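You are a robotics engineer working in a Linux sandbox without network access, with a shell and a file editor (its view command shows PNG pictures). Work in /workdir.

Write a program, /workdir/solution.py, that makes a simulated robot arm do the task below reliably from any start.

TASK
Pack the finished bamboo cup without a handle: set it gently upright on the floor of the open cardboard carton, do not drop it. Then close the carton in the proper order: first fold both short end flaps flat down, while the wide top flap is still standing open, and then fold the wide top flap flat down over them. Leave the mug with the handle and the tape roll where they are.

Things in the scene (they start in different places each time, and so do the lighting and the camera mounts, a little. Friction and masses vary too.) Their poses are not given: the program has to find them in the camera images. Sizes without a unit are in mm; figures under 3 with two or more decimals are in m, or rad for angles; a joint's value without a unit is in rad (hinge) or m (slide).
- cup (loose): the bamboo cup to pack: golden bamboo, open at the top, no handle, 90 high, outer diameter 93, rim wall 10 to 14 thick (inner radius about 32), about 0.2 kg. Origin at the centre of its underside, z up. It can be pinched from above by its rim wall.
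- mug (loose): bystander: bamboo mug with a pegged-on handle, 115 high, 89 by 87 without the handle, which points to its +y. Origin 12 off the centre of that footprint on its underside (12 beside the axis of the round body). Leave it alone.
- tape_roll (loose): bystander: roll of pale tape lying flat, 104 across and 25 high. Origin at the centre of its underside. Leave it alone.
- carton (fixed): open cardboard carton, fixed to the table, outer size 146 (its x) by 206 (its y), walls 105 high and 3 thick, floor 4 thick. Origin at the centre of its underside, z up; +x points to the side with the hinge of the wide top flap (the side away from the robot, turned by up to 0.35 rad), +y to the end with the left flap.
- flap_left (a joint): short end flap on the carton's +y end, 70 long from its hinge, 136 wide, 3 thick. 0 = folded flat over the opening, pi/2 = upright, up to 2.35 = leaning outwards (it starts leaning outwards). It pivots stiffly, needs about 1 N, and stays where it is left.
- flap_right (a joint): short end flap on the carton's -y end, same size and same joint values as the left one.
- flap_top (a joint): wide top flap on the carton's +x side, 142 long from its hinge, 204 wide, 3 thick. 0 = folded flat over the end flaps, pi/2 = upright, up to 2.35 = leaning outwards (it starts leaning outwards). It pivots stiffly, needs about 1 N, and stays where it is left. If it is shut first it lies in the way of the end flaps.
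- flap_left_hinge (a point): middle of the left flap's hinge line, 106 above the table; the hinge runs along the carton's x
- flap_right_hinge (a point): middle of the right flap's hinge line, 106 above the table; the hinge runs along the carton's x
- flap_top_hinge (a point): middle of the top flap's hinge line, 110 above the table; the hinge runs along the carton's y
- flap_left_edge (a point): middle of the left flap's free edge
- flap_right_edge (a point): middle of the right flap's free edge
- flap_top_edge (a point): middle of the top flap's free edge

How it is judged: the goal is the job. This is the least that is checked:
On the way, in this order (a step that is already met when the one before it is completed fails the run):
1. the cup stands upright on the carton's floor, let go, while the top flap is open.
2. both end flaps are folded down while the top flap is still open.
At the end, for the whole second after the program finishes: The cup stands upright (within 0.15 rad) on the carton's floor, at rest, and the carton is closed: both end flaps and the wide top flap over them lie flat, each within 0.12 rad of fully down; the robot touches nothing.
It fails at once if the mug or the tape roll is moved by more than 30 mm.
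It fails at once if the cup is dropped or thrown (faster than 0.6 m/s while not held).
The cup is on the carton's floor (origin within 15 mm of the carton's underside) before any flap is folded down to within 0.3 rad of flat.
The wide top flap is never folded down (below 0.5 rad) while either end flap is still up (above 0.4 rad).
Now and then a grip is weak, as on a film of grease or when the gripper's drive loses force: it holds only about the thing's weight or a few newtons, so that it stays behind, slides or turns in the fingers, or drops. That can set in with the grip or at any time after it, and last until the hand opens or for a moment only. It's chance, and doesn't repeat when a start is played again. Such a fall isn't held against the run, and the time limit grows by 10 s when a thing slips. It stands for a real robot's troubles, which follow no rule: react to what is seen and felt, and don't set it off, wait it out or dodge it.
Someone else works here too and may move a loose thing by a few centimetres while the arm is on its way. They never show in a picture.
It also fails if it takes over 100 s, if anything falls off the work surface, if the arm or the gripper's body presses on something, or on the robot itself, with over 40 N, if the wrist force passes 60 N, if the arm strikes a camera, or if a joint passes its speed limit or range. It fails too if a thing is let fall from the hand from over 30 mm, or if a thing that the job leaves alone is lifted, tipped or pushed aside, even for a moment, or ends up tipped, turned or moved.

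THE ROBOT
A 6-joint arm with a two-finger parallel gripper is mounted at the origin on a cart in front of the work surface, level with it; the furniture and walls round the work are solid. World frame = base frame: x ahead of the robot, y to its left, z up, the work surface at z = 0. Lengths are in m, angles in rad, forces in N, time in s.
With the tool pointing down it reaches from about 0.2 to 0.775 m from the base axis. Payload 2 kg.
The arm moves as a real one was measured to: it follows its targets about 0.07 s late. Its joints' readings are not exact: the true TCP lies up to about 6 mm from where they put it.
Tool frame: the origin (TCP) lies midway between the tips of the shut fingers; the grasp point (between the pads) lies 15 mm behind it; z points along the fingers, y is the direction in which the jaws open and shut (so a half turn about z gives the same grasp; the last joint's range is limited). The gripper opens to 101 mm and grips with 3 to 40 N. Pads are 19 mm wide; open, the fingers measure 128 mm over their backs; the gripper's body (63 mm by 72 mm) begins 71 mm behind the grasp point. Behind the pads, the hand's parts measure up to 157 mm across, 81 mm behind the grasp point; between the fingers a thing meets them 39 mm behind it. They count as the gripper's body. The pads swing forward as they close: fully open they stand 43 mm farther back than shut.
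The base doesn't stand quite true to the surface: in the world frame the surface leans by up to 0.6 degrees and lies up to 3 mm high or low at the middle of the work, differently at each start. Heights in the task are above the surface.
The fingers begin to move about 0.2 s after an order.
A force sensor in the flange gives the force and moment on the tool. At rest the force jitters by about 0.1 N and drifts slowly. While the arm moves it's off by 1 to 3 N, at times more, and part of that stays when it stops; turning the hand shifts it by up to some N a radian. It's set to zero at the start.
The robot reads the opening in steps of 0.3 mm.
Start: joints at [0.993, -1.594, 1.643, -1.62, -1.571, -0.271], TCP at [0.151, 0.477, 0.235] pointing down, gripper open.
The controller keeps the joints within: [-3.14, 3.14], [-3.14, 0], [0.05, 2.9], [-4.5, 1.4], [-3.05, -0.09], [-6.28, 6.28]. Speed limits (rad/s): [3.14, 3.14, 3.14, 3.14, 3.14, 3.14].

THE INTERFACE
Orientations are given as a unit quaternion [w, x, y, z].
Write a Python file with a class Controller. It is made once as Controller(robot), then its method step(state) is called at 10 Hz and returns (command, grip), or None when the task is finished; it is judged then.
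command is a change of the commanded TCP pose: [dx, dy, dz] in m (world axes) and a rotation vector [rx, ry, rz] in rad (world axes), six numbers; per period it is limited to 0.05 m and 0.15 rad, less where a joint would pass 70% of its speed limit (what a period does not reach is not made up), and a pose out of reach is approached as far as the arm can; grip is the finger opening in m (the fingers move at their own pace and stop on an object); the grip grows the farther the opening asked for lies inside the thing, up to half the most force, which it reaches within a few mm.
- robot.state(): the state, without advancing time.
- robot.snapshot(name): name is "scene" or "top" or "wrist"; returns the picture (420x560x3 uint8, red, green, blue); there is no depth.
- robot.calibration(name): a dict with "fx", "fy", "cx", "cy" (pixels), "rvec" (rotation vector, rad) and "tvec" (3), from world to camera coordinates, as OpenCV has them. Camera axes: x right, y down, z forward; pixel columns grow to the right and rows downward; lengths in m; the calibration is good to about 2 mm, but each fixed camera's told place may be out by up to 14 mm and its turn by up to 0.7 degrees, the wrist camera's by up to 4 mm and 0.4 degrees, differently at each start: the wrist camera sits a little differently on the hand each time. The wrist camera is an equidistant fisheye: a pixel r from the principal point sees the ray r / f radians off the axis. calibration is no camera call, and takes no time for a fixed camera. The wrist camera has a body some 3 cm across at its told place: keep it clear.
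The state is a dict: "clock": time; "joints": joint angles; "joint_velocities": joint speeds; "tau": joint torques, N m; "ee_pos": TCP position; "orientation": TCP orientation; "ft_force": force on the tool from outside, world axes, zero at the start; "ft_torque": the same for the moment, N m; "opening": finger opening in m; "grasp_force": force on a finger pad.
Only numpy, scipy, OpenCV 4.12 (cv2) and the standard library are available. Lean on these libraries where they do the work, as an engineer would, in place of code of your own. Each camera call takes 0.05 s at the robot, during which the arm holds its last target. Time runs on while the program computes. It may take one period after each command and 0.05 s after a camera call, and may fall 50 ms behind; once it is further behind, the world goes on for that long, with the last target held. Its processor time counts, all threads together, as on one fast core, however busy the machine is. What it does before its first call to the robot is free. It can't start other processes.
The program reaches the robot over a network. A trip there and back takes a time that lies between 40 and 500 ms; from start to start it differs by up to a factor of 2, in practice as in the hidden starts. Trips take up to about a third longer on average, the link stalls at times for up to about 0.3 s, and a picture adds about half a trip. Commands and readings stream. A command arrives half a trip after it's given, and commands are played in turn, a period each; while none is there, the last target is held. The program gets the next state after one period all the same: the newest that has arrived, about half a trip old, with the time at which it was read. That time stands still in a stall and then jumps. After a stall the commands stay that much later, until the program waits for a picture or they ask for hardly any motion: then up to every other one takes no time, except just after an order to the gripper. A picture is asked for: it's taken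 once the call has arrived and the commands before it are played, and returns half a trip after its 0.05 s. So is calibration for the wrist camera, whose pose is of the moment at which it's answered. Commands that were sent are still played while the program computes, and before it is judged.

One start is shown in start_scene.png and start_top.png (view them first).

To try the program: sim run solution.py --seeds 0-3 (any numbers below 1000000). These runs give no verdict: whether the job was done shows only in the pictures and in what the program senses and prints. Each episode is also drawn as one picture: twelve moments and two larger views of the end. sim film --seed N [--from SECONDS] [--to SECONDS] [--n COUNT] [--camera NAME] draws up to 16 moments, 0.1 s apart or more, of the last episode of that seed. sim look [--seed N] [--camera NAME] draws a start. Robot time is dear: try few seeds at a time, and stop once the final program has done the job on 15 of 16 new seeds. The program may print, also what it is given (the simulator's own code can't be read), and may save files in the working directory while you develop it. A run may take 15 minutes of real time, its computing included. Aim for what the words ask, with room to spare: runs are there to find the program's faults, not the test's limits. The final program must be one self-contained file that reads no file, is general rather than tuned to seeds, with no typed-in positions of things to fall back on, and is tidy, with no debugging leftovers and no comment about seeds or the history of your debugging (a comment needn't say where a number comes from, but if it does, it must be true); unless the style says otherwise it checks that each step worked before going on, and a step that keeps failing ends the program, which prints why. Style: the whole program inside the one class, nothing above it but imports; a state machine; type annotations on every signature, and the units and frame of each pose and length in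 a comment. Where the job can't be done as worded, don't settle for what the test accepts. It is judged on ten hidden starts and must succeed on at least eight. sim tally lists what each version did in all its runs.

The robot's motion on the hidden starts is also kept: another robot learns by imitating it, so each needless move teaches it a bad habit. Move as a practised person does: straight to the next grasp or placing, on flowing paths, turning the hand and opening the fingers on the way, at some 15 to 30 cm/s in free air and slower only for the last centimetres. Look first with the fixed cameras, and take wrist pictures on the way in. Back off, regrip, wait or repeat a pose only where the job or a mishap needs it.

View /workdir/start_scene.png

View /workdir/start_top.png

```bash
cd /workdir; ls -la; sim --help; sim run --help; sim look --help; sim film --help; nproc; python3 -c "import cv2,scipy,numpy;print(cv2.__version__,scipy.__version__,numpy.__version__)"; python3 --version
```

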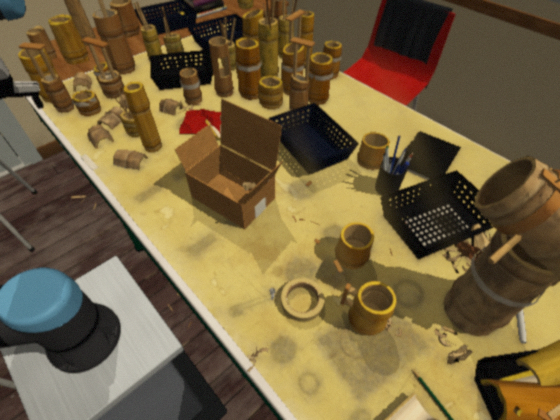

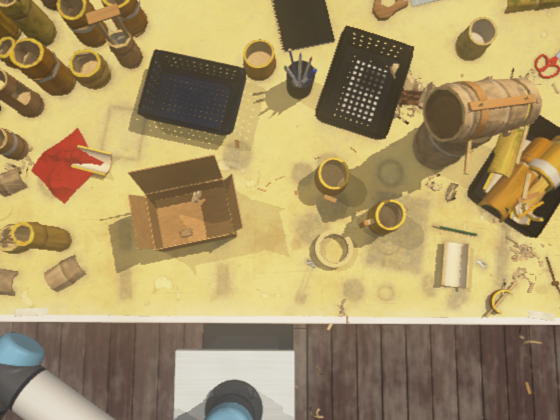

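```text
total 716
drwxr-xr-x  3 agent agent   4096 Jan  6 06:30 .
drwxr-xr-x 23 root  root    4096 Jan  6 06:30 ..
drwxr-xr-x  2 agent agent   4096 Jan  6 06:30 pics
-rw-r--r--  1 agent agent 393662 Jan  1  1970 start_scene.png
-rw-r--r--  1 agent agent 322161 Jan  1  1970 start_top.png
usage: sim [-h] {run,look,film,tally} ...

positional arguments:
  {run,look,film,tally}

options:
  -h, --help            show this help message and exit
usage: sim run [-h] [--seeds SEEDS] [--film] program

positional arguments:
  program

options:
  -h, --help     show this help message and exit
  --seeds SEEDS
  --film
usage: sim look [-h] [--seed SEED] [--camera CAMERA]

options:
  -h, --help       show this help message and exit
  --seed SEED
  --camera CAMERA
usage: sim film [-h] [--seed SEED] [--from START] [--to STOP] [--n N]
                [--camera CAMERA]

options:
  -h, --help       show this help message and exit
  --seed SEED
  --from START
  --to STOP
  --n N
  --camera CAMERA
4
4.12.0 1.16.1 2.3.5
Python 3.13.15
```

```bash
cd /workdir; ls pics; for s in 0 1 2 3; do sim look --seed $s --camera top; done; sim look --seed 0 --camera wrist; sim look --seed 0; ls pics; sim tally; python3 -c "import matplotlib"
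```

```text
picture: /workdir/pics/look_1.png
picture: /workdir/pics/look_2.png
picture: /workdir/pics/look_3.png
picture: /workdir/pics/look_4.png
picture: /workdir/pics/look_5.png
picture: /workdir/pics/look_6.png
look_1.png
look_2.png
look_3.png
look_4.png
look_5.png
look_6.png
no runs yet
Traceback (most recent call last):
  File "<string>", line 1, in <module>
    import matplotlib
ModuleNotFoundError: No module named 'matplotlib'
```

```bash
cd /workdir; python3 -c "
import cv2,numpy as np
im=[cv2.imread(f'pics/look_{i}.png') for i in range(1,7)]
print([i.shape for i in im])
cv2.imwrite('m.png',np.vstack([np.hstack(im[i:i+2]) for i in (0,2,4)]))"
```

View /workdir/m.png

```text
[(420, 560, 3), (420, 560, 3), (420, 560, 3), (420, 560, 3), (420, 560, 3), (420, 560, 3)]
```

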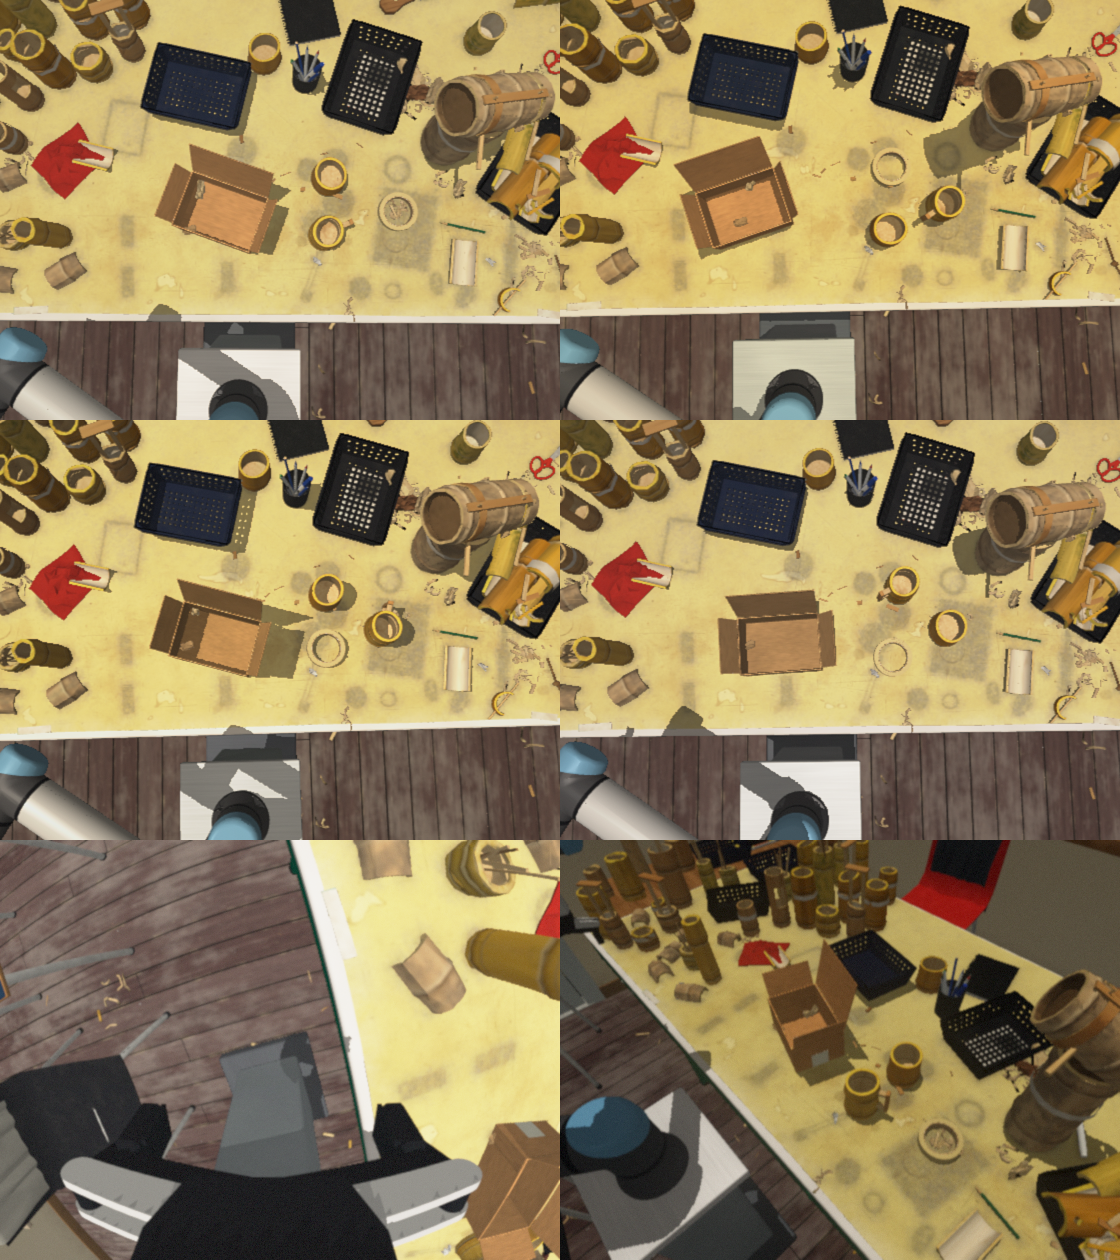

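```bash
cd /workdir; mkdir -p d; cat > probe.py <<'E'
import numpy as np, pickle, os, glob, time
class Controller:
    def __init__(s, robot):
        s.r=robot
    def step(s, st):
        d={'state':st}
        for n in ('top','scene','wrist'):
            d[n]=s.r.snapshot(n); d[n+'_cal']=s.r.calibration(n)
            print(n,d[n+'_cal'],s.r.state()['clock'])
        print(st)
        k=len(glob.glob('/workdir/d/p*.pkl'))
        pickle.dump(d,open(f'/workdir/d/p{k}_{os.getpid()}.pkl','wb'))
        print('saved',k,os.getpid())
        return None
E
sim run probe.py --seeds 0-0; ls d
```

```text
seed 0: ran (1.86 s)
  peaks (forces smoothed over 0.04 s; joint_speed as a share of its limit): {'wrist_N': 0.02, 'joint_speed': 0.0}
  printed:
    top {'fx': 519.0826817803637, 'fy': 519.0826817803637, 'cx': 270.8187195659161, 'cy': 204.32283224781804, 'rvec': array([ 2.15022335, -2.15735697,  0.13287004]), 'tvec': array([-0.07906595,  0.53542731,  1.34421802])} 0.125
    scene {'fx': 356.3241196241758, 'fy': 356.3241196241758, 'cx': 282.6508252866334, 'cy': 210.06169687360716, 'rvec': array([ 2.30102296, -0.94772921,  0.29100783]), 'tvec': array([-0.42990593,  0.27469238,  0.83676926])} 0.2917
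    wrist {'fx': 325.19226210127806, 'fy': 325.19226210127806, 'cx': 281.75087068341674, 'cy': 213.87304710746162, 'rvec': array([-2.72320853,  0.4225322 ,  0.08352665]), 'tvec': array([-0.00591817,  0.38791563,  0.60098789])} 0.525
    {'clock': 0.0, 'joints': array([ 0.992676, -1.593912,  1.643436, -1.620288, -1.5708  , -0.271344]), 'joint_velocities': array([ 1.50728240e-03, -9.09966072e-04, -2.85979972e-03, -1.28692278e-03,
           -2.58240244e-03, -1.65392965e-05]), 'tau': array([ 3.36087950e-02, -2.16264291e+01, -2.25010285e+01, -2.43642520e+00,
           -1.02478862e-02,  1.53628167e-02]), 'ee_pos': array([0.15099447, 0.47663097, 0.23498075]), 'orientation': array([ 7.42246116e-06,  8.06841696e-01,  5.90767702e-01, -1.44753444e-05]), 'ft_force': array([0., 0., 0.]), 'ft_torque': array([-3.20908995e-05, -4.51529208e-04,  2.73134714e-04]), 'grasp_force': 0.0, 'opening': 0.100683}
    saved 0 990
1 run
p0_990.pkl
```

```bash
cd /workdir; for s in 1 2 3 4 5 6 7 8 9 10 11; do sim run probe.py --seeds $s-$s | grep -E "seed|top|scene|saved" | cut -c1-260; done; ls d pics
```

```text
seed 1: ran (1.82 s)
    top {'fx': 519.0826817803637, 'fy': 519.0826817803637, 'cx': 270.8187195659161, 'cy': 204.32283224781804, 'rvec': array([ 2.15239912, -2.19353025,  0.10465447]), 'tvec': array([-0.07845016,  0.4933825 ,  1.34767425])} 0.1167
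    scene {'fx': 356.3241196241758, 'fy': 356.3241196241758, 'cx': 282.6508252866334, 'cy': 210.06169687360716, 'rvec': array([ 2.30791543, -0.9282435 ,  0.31591483]), 'tvec': array([-0.44672472,  0.29720023,  0.80546278])} 0.275
    saved 1 1019
seed 2: ran (2.05 s)
    top {'fx': 519.0826817803637, 'fy': 519.0826817803637, 'cx': 270.8187195659161, 'cy': 204.32283224781804, 'rvec': array([ 2.11409899, -2.18174972,  0.12440732]), 'tvec': array([-0.07446824,  0.52445083,  1.3694191 ])} 0.1667
    scene {'fx': 356.3241196241758, 'fy': 356.3241196241758, 'cx': 282.6508252866334, 'cy': 210.06169687360716, 'rvec': array([ 2.3122955 , -0.91890083,  0.31729417]), 'tvec': array([-0.43648597,  0.26190215,  0.82921642])} 0.3833
    saved 2 1033
seed 3: ran (1.95 s)
    top {'fx': 519.0826817803637, 'fy': 519.0826817803637, 'cx': 270.8187195659161, 'cy': 204.32283224781804, 'rvec': array([ 2.14501749, -2.17151023,  0.12847558]), 'tvec': array([-0.09355249,  0.51247375,  1.36283454])} 0.1417
    scene {'fx': 356.3241196241758, 'fy': 356.3241196241758, 'cx': 282.6508252866334, 'cy': 210.06169687360716, 'rvec': array([ 2.33477718, -0.84698449,  0.33795544]), 'tvec': array([-0.43979623,  0.25649133,  0.82079118])} 0.3333
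    saved 3 1047
seed 4: ran (1.88 s)
    top {'fx': 519.0826817803637, 'fy': 519.0826817803637, 'cx': 270.8187195659161, 'cy': 204.32283224781804, 'rvec': array([ 2.12010154, -2.20142714,  0.14235869]), 'tvec': array([-0.08022754,  0.53310393,  1.32820021])} 0.125
    scene {'fx': 356.3241196241758, 'fy': 356.3241196241758, 'cx': 282.6508252866334, 'cy': 210.06169687360716, 'rvec': array([ 2.34623612, -0.94456145,  0.30885895]), 'tvec': array([-0.43935045,  0.28104797,  0.83983152])} 0.3
    saved 4 1061
seed 5: ran (2.01 s)
    top {'fx': 519.0826817803637, 'fy': 519.0826817803637, 'cx': 270.8187195659161, 'cy': 204.32283224781804, 'rvec': array([ 2.12037723, -2.17544344,  0.14122311]), 'tvec': array([-0.08384494,  0.52270368,  1.35401843])} 0.15
    scene {'fx': 356.3241196241758, 'fy': 356.3241196241758, 'cx': 282.6508252866334, 'cy': 210.06169687360716, 'rvec': array([ 2.27685174, -0.9525064 ,  0.32962516]), 'tvec': array([-0.43567962,  0.31542901,  0.79443813])} 0.35
    saved 5 1075
seed 6: ran (1.94 s)
    top {'fx': 519.0826817803637, 'fy': 519.0826817803637, 'cx': 270.8187195659161, 'cy': 204.32283224781804, 'rvec': array([ 2.18959471, -2.1314122 ,  0.1250517 ]), 'tvec': array([-0.11921255,  0.50544325,  1.37345355])} 0.1417
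    scene {'fx': 356.3241196241758, 'fy': 356.3241196241758, 'cx': 282.6508252866334, 'cy': 210.06169687360716, 'rvec': array([ 2.31536244, -0.94673059,  0.3049118 ]), 'tvec': array([-0.43383915,  0.31523988,  0.82869203])} 0.325
    saved 6 1089
seed 7: ran (2.03 s)
    top {'fx': 519.0826817803637, 'fy': 519.0826817803637, 'cx': 270.8187195659161, 'cy': 204.32283224781804, 'rvec': array([ 2.15449825, -2.1788616 ,  0.15243664]), 'tvec': array([-0.11247567,  0.51044691,  1.33269684])} 0.1583
    scene {'fx': 356.3241196241758, 'fy': 356.3241196241758, 'cx': 282.6508252866334, 'cy': 210.06169687360716, 'rvec': array([ 2.25484567, -0.97731976,  0.34154645]), 'tvec': array([-0.43245093,  0.30359964,  0.80322514])} 0.3667
    saved 7 1103
seed 8: ran (1.89 s)
    top {'fx': 519.0826817803637, 'fy': 519.0826817803637, 'cx': 270.8187195659161, 'cy': 204.32283224781804, 'rvec': array([ 2.12333938, -2.189253  ,  0.16497125]), 'tvec': array([-0.09338482,  0.52834596,  1.35187637])} 0.125
    scene {'fx': 356.3241196241758, 'fy': 356.3241196241758, 'cx': 282.6508252866334, 'cy': 210.06169687360716, 'rvec': array([ 2.29658565, -0.95764088,  0.3693449 ]), 'tvec': array([-0.45423705,  0.30354531,  0.8097499 ])} 0.3
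    saved 8 1117
seed 9: ran (2.06 s)
    top {'fx': 519.0826817803637, 'fy': 519.0826817803637, 'cx': 270.8187195659161, 'cy': 204.32283224781804, 'rvec': array([ 2.15454024, -2.14068612,  0.13656114]), 'tvec': array([-0.07688419,  0.53000997,  1.35710999])} 0.1667
    scene {'fx': 356.3241196241758, 'fy': 356.3241196241758, 'cx': 282.6508252866334, 'cy': 210.06169687360716, 'rvec': array([ 2.31360652, -0.9689786 ,  0.32297746]), 'tvec': array([-0.4227141 ,  0.28707188,  0.808128  ])} 0.375
    saved 9 1131
seed 10: ran (1.91 s)
    top {'fx': 519.0826817803637, 'fy': 519.0826817803637, 'cx': 270.8187195659161, 'cy': 204.32283224781804, 'rvec': array([ 2.13012822, -2.19753962,  0.1275658 ]), 'tvec': array([-0.09524165,  0.51661494,  1.37180014])} 0.1333
    scene {'fx': 356.3241196241758, 'fy': 356.3241196241758, 'cx': 282.6508252866334, 'cy': 210.06169687360716, 'rvec': array([ 2.29691092, -0.94112851,  0.35193943]), 'tvec': array([-0.4408331 ,  0.29244954,  0.80392661])} 0.3083
    saved 10 1145
seed 11: ran (1.91 s)
    top {'fx': 519.0826817803637, 'fy': 519.0826817803637, 'cx': 270.8187195659161, 'cy': 204.32283224781804, 'rvec': array([ 2.15917531, -2.1333568 ,  0.16212671]), 'tvec': array([-0.09677998,  0.52080867,  1.32251814])} 0.1333
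    scene {'fx': 356.3241196241758, 'fy': 356.3241196241758, 'cx': 282.6508252866334, 'cy': 210.06169687360716, 'rvec': array([ 2.33677805, -0.89627453,  0.33336594]), 'tvec': array([-0.42456871,  0.26237991,  0.83186361])} 0.3083
    saved 11 1159
d:
p0_990.pkl
p10_1145.pkl
p11_1159.pkl
p1_1019.pkl
p2_1033.pkl
p3_1047.pkl
p4_1061.pkl
p5_1075.pkl
p6_1089.pkl
p7_1103.pkl
p8_1117.pkl
p9_1131.pkl

pics:
look_1.png
look_2.png
look_3.png
look_4.png
look_5.png
look_6.png
```

```bash
cd /workdir; cat > lib.py <<'E'
import numpy as np, pickle, glob, cv2
from scipy.spatial.transform import Rotation as R
def load(k): return pickle.load(open(glob.glob(f'/workdir/d/p{k}_*.pkl')[0],'rb'))
def proj(c,P):
    q=R.from_rotvec(c['rvec']).apply(P.reshape(-1,3))+c['tvec']
    return np.c_[c['fx']*q[:,0]/q[:,2]+c['cx'],c['fy']*q[:,1]/q[:,2]+c['cy']].reshape(P.shape[:-1]+(2,))
def tile(ims,n):
    while len(ims)%n: ims.append(ims[0]*0)
    return np.vstack([np.hstack(ims[i:i+n]) for i in range(0,len(ims),n)])
E
python3 -c "
from lib import *
ims=[];ims2=[]
for k in range(12):
    d=load(k)
    xs=np.arange(.75,.25,-.00125); ys=np.arange(.35,-.5,-.00125)
    X,Y=np.meshgrid(xs,ys,indexing='ij'); P=np.dstack([X,Y,X*0+.1])
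    uv=proj(d['top_cal'],P).astype('f4')
    im=cv2.remap(d['top'][...,::-1],uv,None,cv2.INTER_CUBIC).copy()
    for x in np.arange(.3,.75,.1):
      for y in np.arange(-.4,.35,.1): cv2.circle(im,(int((.35-y)/.00125),int((.75-x)/.00125)),2,(255,0,0) if abs(y)>.01 else (0,0,255),-1)
    ims.append(im)
    ims2.append(cv2.resize(d['scene'][70:370,130:470,::-1],None,fx=1.9,fy=1.9,interpolation=cv2.INTER_CUBIC))
cv2.imwrite('m.png',tile(ims,3));cv2.imwrite('m2.png',tile(ims2[:9],3))
for n in ('top','scene','wrist'):
  c=d[n+'_cal'];Rc=R.from_rotvec(c['rvec']).as_matrix();C=-Rc.T@c['tvec'];print(n,C)
for k in range(5):
  d=load(k);c=d['wrist_cal'];Rc=R.from_rotvec(c['rvec']).as_matrix();C=-Rc.T@c['tvec']
  s=d['state'];Rt=R.from_quat(s['orientation'],scalar_first=True).as_matrix();print(Rt.T@(C-s['ee_pos']),(Rt.T@Rc.T).round(3))
print(Rt)
"
```

View /workdir/m.png

View /workdir/m2.png

```text
top [ 0.32184704 -0.0872505   1.38508632]
scene [ 0.09510772 -0.50616977  0.82209826]
wrist [0.1835905  0.55753829 0.40883586]
[ 0.08696796  0.00663775 -0.17385647] [[-0.001 -0.925 -0.379]
 [ 1.    -0.001 -0.001]
 [ 0.    -0.379  0.925]]
[ 0.08695202  0.00664627 -0.17384583] [[-0.001 -0.925 -0.379]
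 [ 1.    -0.001 -0.001]
 [ 0.    -0.379  0.925]]
[ 0.08695898  0.00665989 -0.17386019] [[-0.001 -0.925 -0.379]
 [ 1.    -0.001 -0.001]
 [ 0.    -0.379  0.925]]
[ 0.08695239  0.00665528 -0.1738476 ] [[-0.001 -0.925 -0.379]
 [ 1.    -0.001 -0.001]
 [ 0.    -0.379  0.925]]
[ 0.08695954  0.00666023 -0.17385978] [[-0.001 -0.925 -0.379]
 [ 1.    -0.001 -0.001]
 [ 0.    -0.379  0.925]]
[[ 3.01987044e-01  9.53312029e-01 -3.11948532e-05]
 [ 9.53312028e-01 -3.01987045e-01 -3.25742443e-05]
 [-4.04738604e-05 -1.99014291e-05 -9.99999999e-01]]
```

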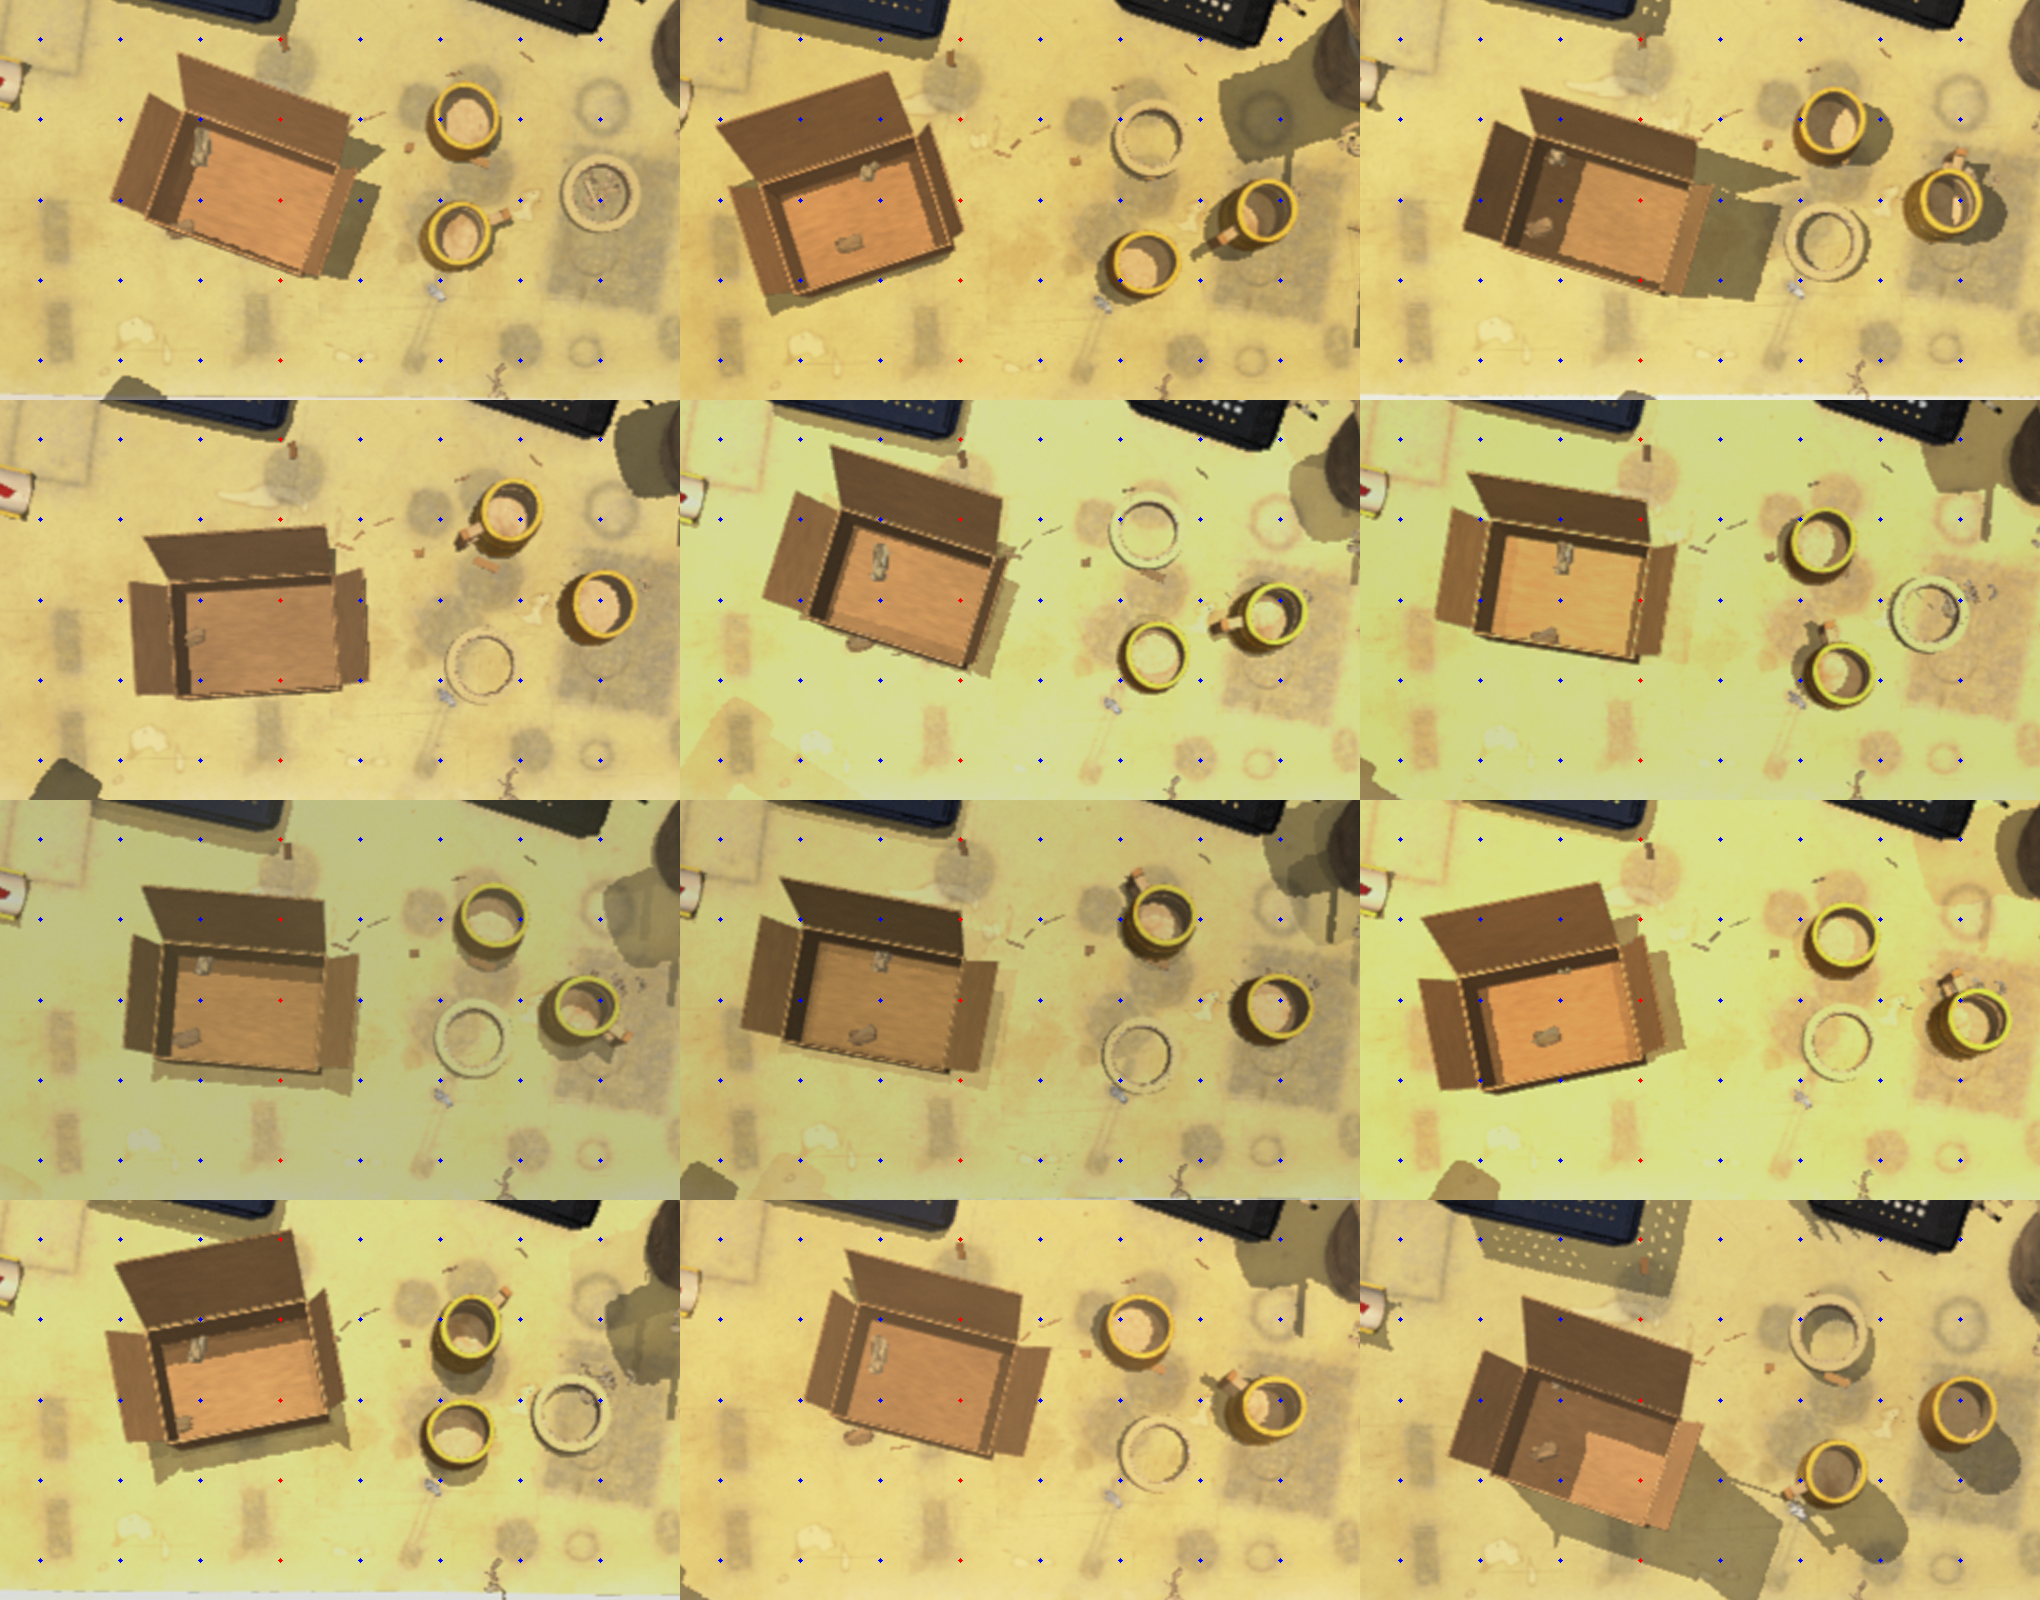

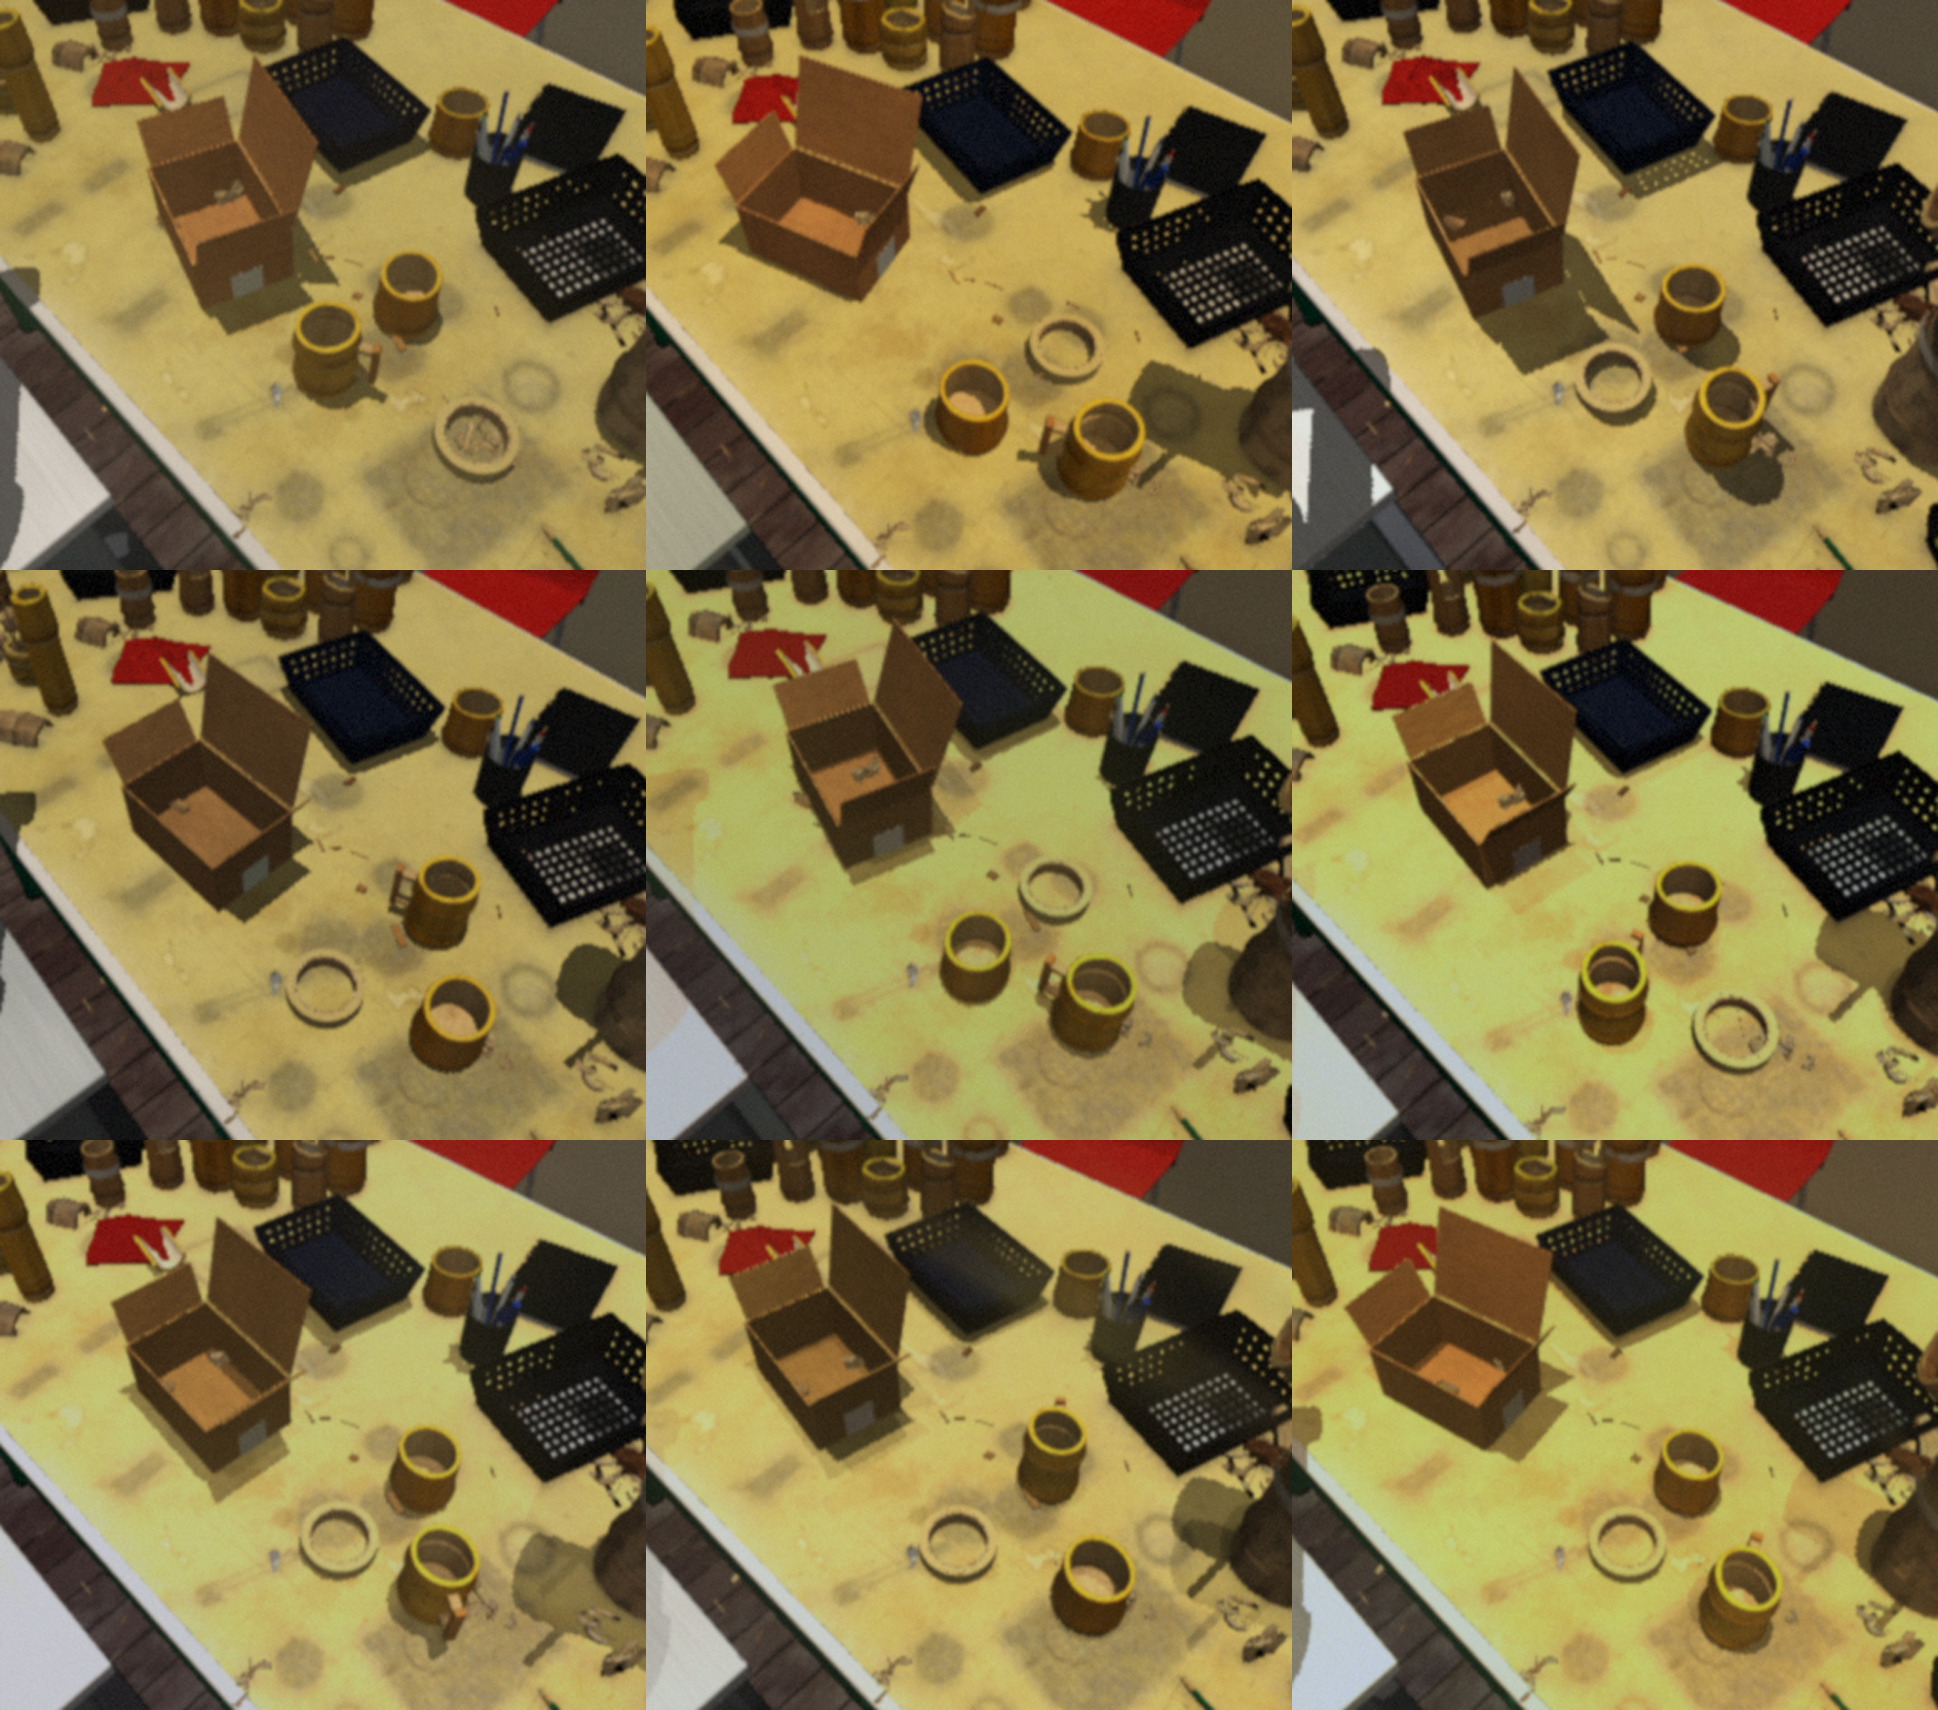

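```bash
cd /workdir; python3 -c "
from lib import *
q=load(0)['state']['joints']
def fk(q,d1,a2,a3,d4,d5,d6):
    T=np.eye(4)
    for t,d,a,al in zip(q,[d1,0,0,d4,d5,d6],[0,a2,a3,0,0,0],[np.pi/2,0,0,np.pi/2,-np.pi/2,0]):
        c,s=np.cos(t),np.sin(t);ca,sa=np.cos(al),np.sin(al)
        T=T@np.array([[c,-s*ca,s*sa,a*c],[s,c*ca,-c*sa,a*s],[0,sa,ca,d],[0,0,0,1]])
    return T
print(fk(q,.1625,-.425,-.3922,.1333,.0997,.0996)[:3,3],fk(q,.089159,-.425,-.39225,.10915,.09465,.0823)[:3,3])
ims=[]
for k in (0,2,4,6,11):
  d=load(k)
  for n,sl in (('top',np.s_[120:280,130:440]),('scene',np.s_[90:350,150:430])):
    im=d[n].astype('f4'); L=np.log(im+8)
    t=np.median(L[sl].reshape(-1,3),0); 
    a=(L[...,0]-L[...,1]); a-=np.median(a[sl]); b=L[...,1]-L[...,2]; b-=np.median(b[sl])
    row=[d[n][...,::-1]]+[cv2.cvtColor(np.clip(x*s+80,0,255).astype('u1'),cv2.COLOR_GRAY2BGR) for x,s in((a,400),(b,200))]
    ims.append(np.hstack([cv2.resize(r[sl],(620,320) if n=='top' else (620,500),interpolation=cv2.INTER_CUBIC) for r in row]))
cv2.imwrite('m.png',np.vstack(ims[::2]));cv2.imwrite('m2.png',np.vstack(ims[1::2][:3]))
"
```

View /workdir/m.png

View /workdir/m2.png

```text
[-0.15152935 -0.47617131  0.46836786] [-0.16902273 -0.45878752  0.41232455]
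```

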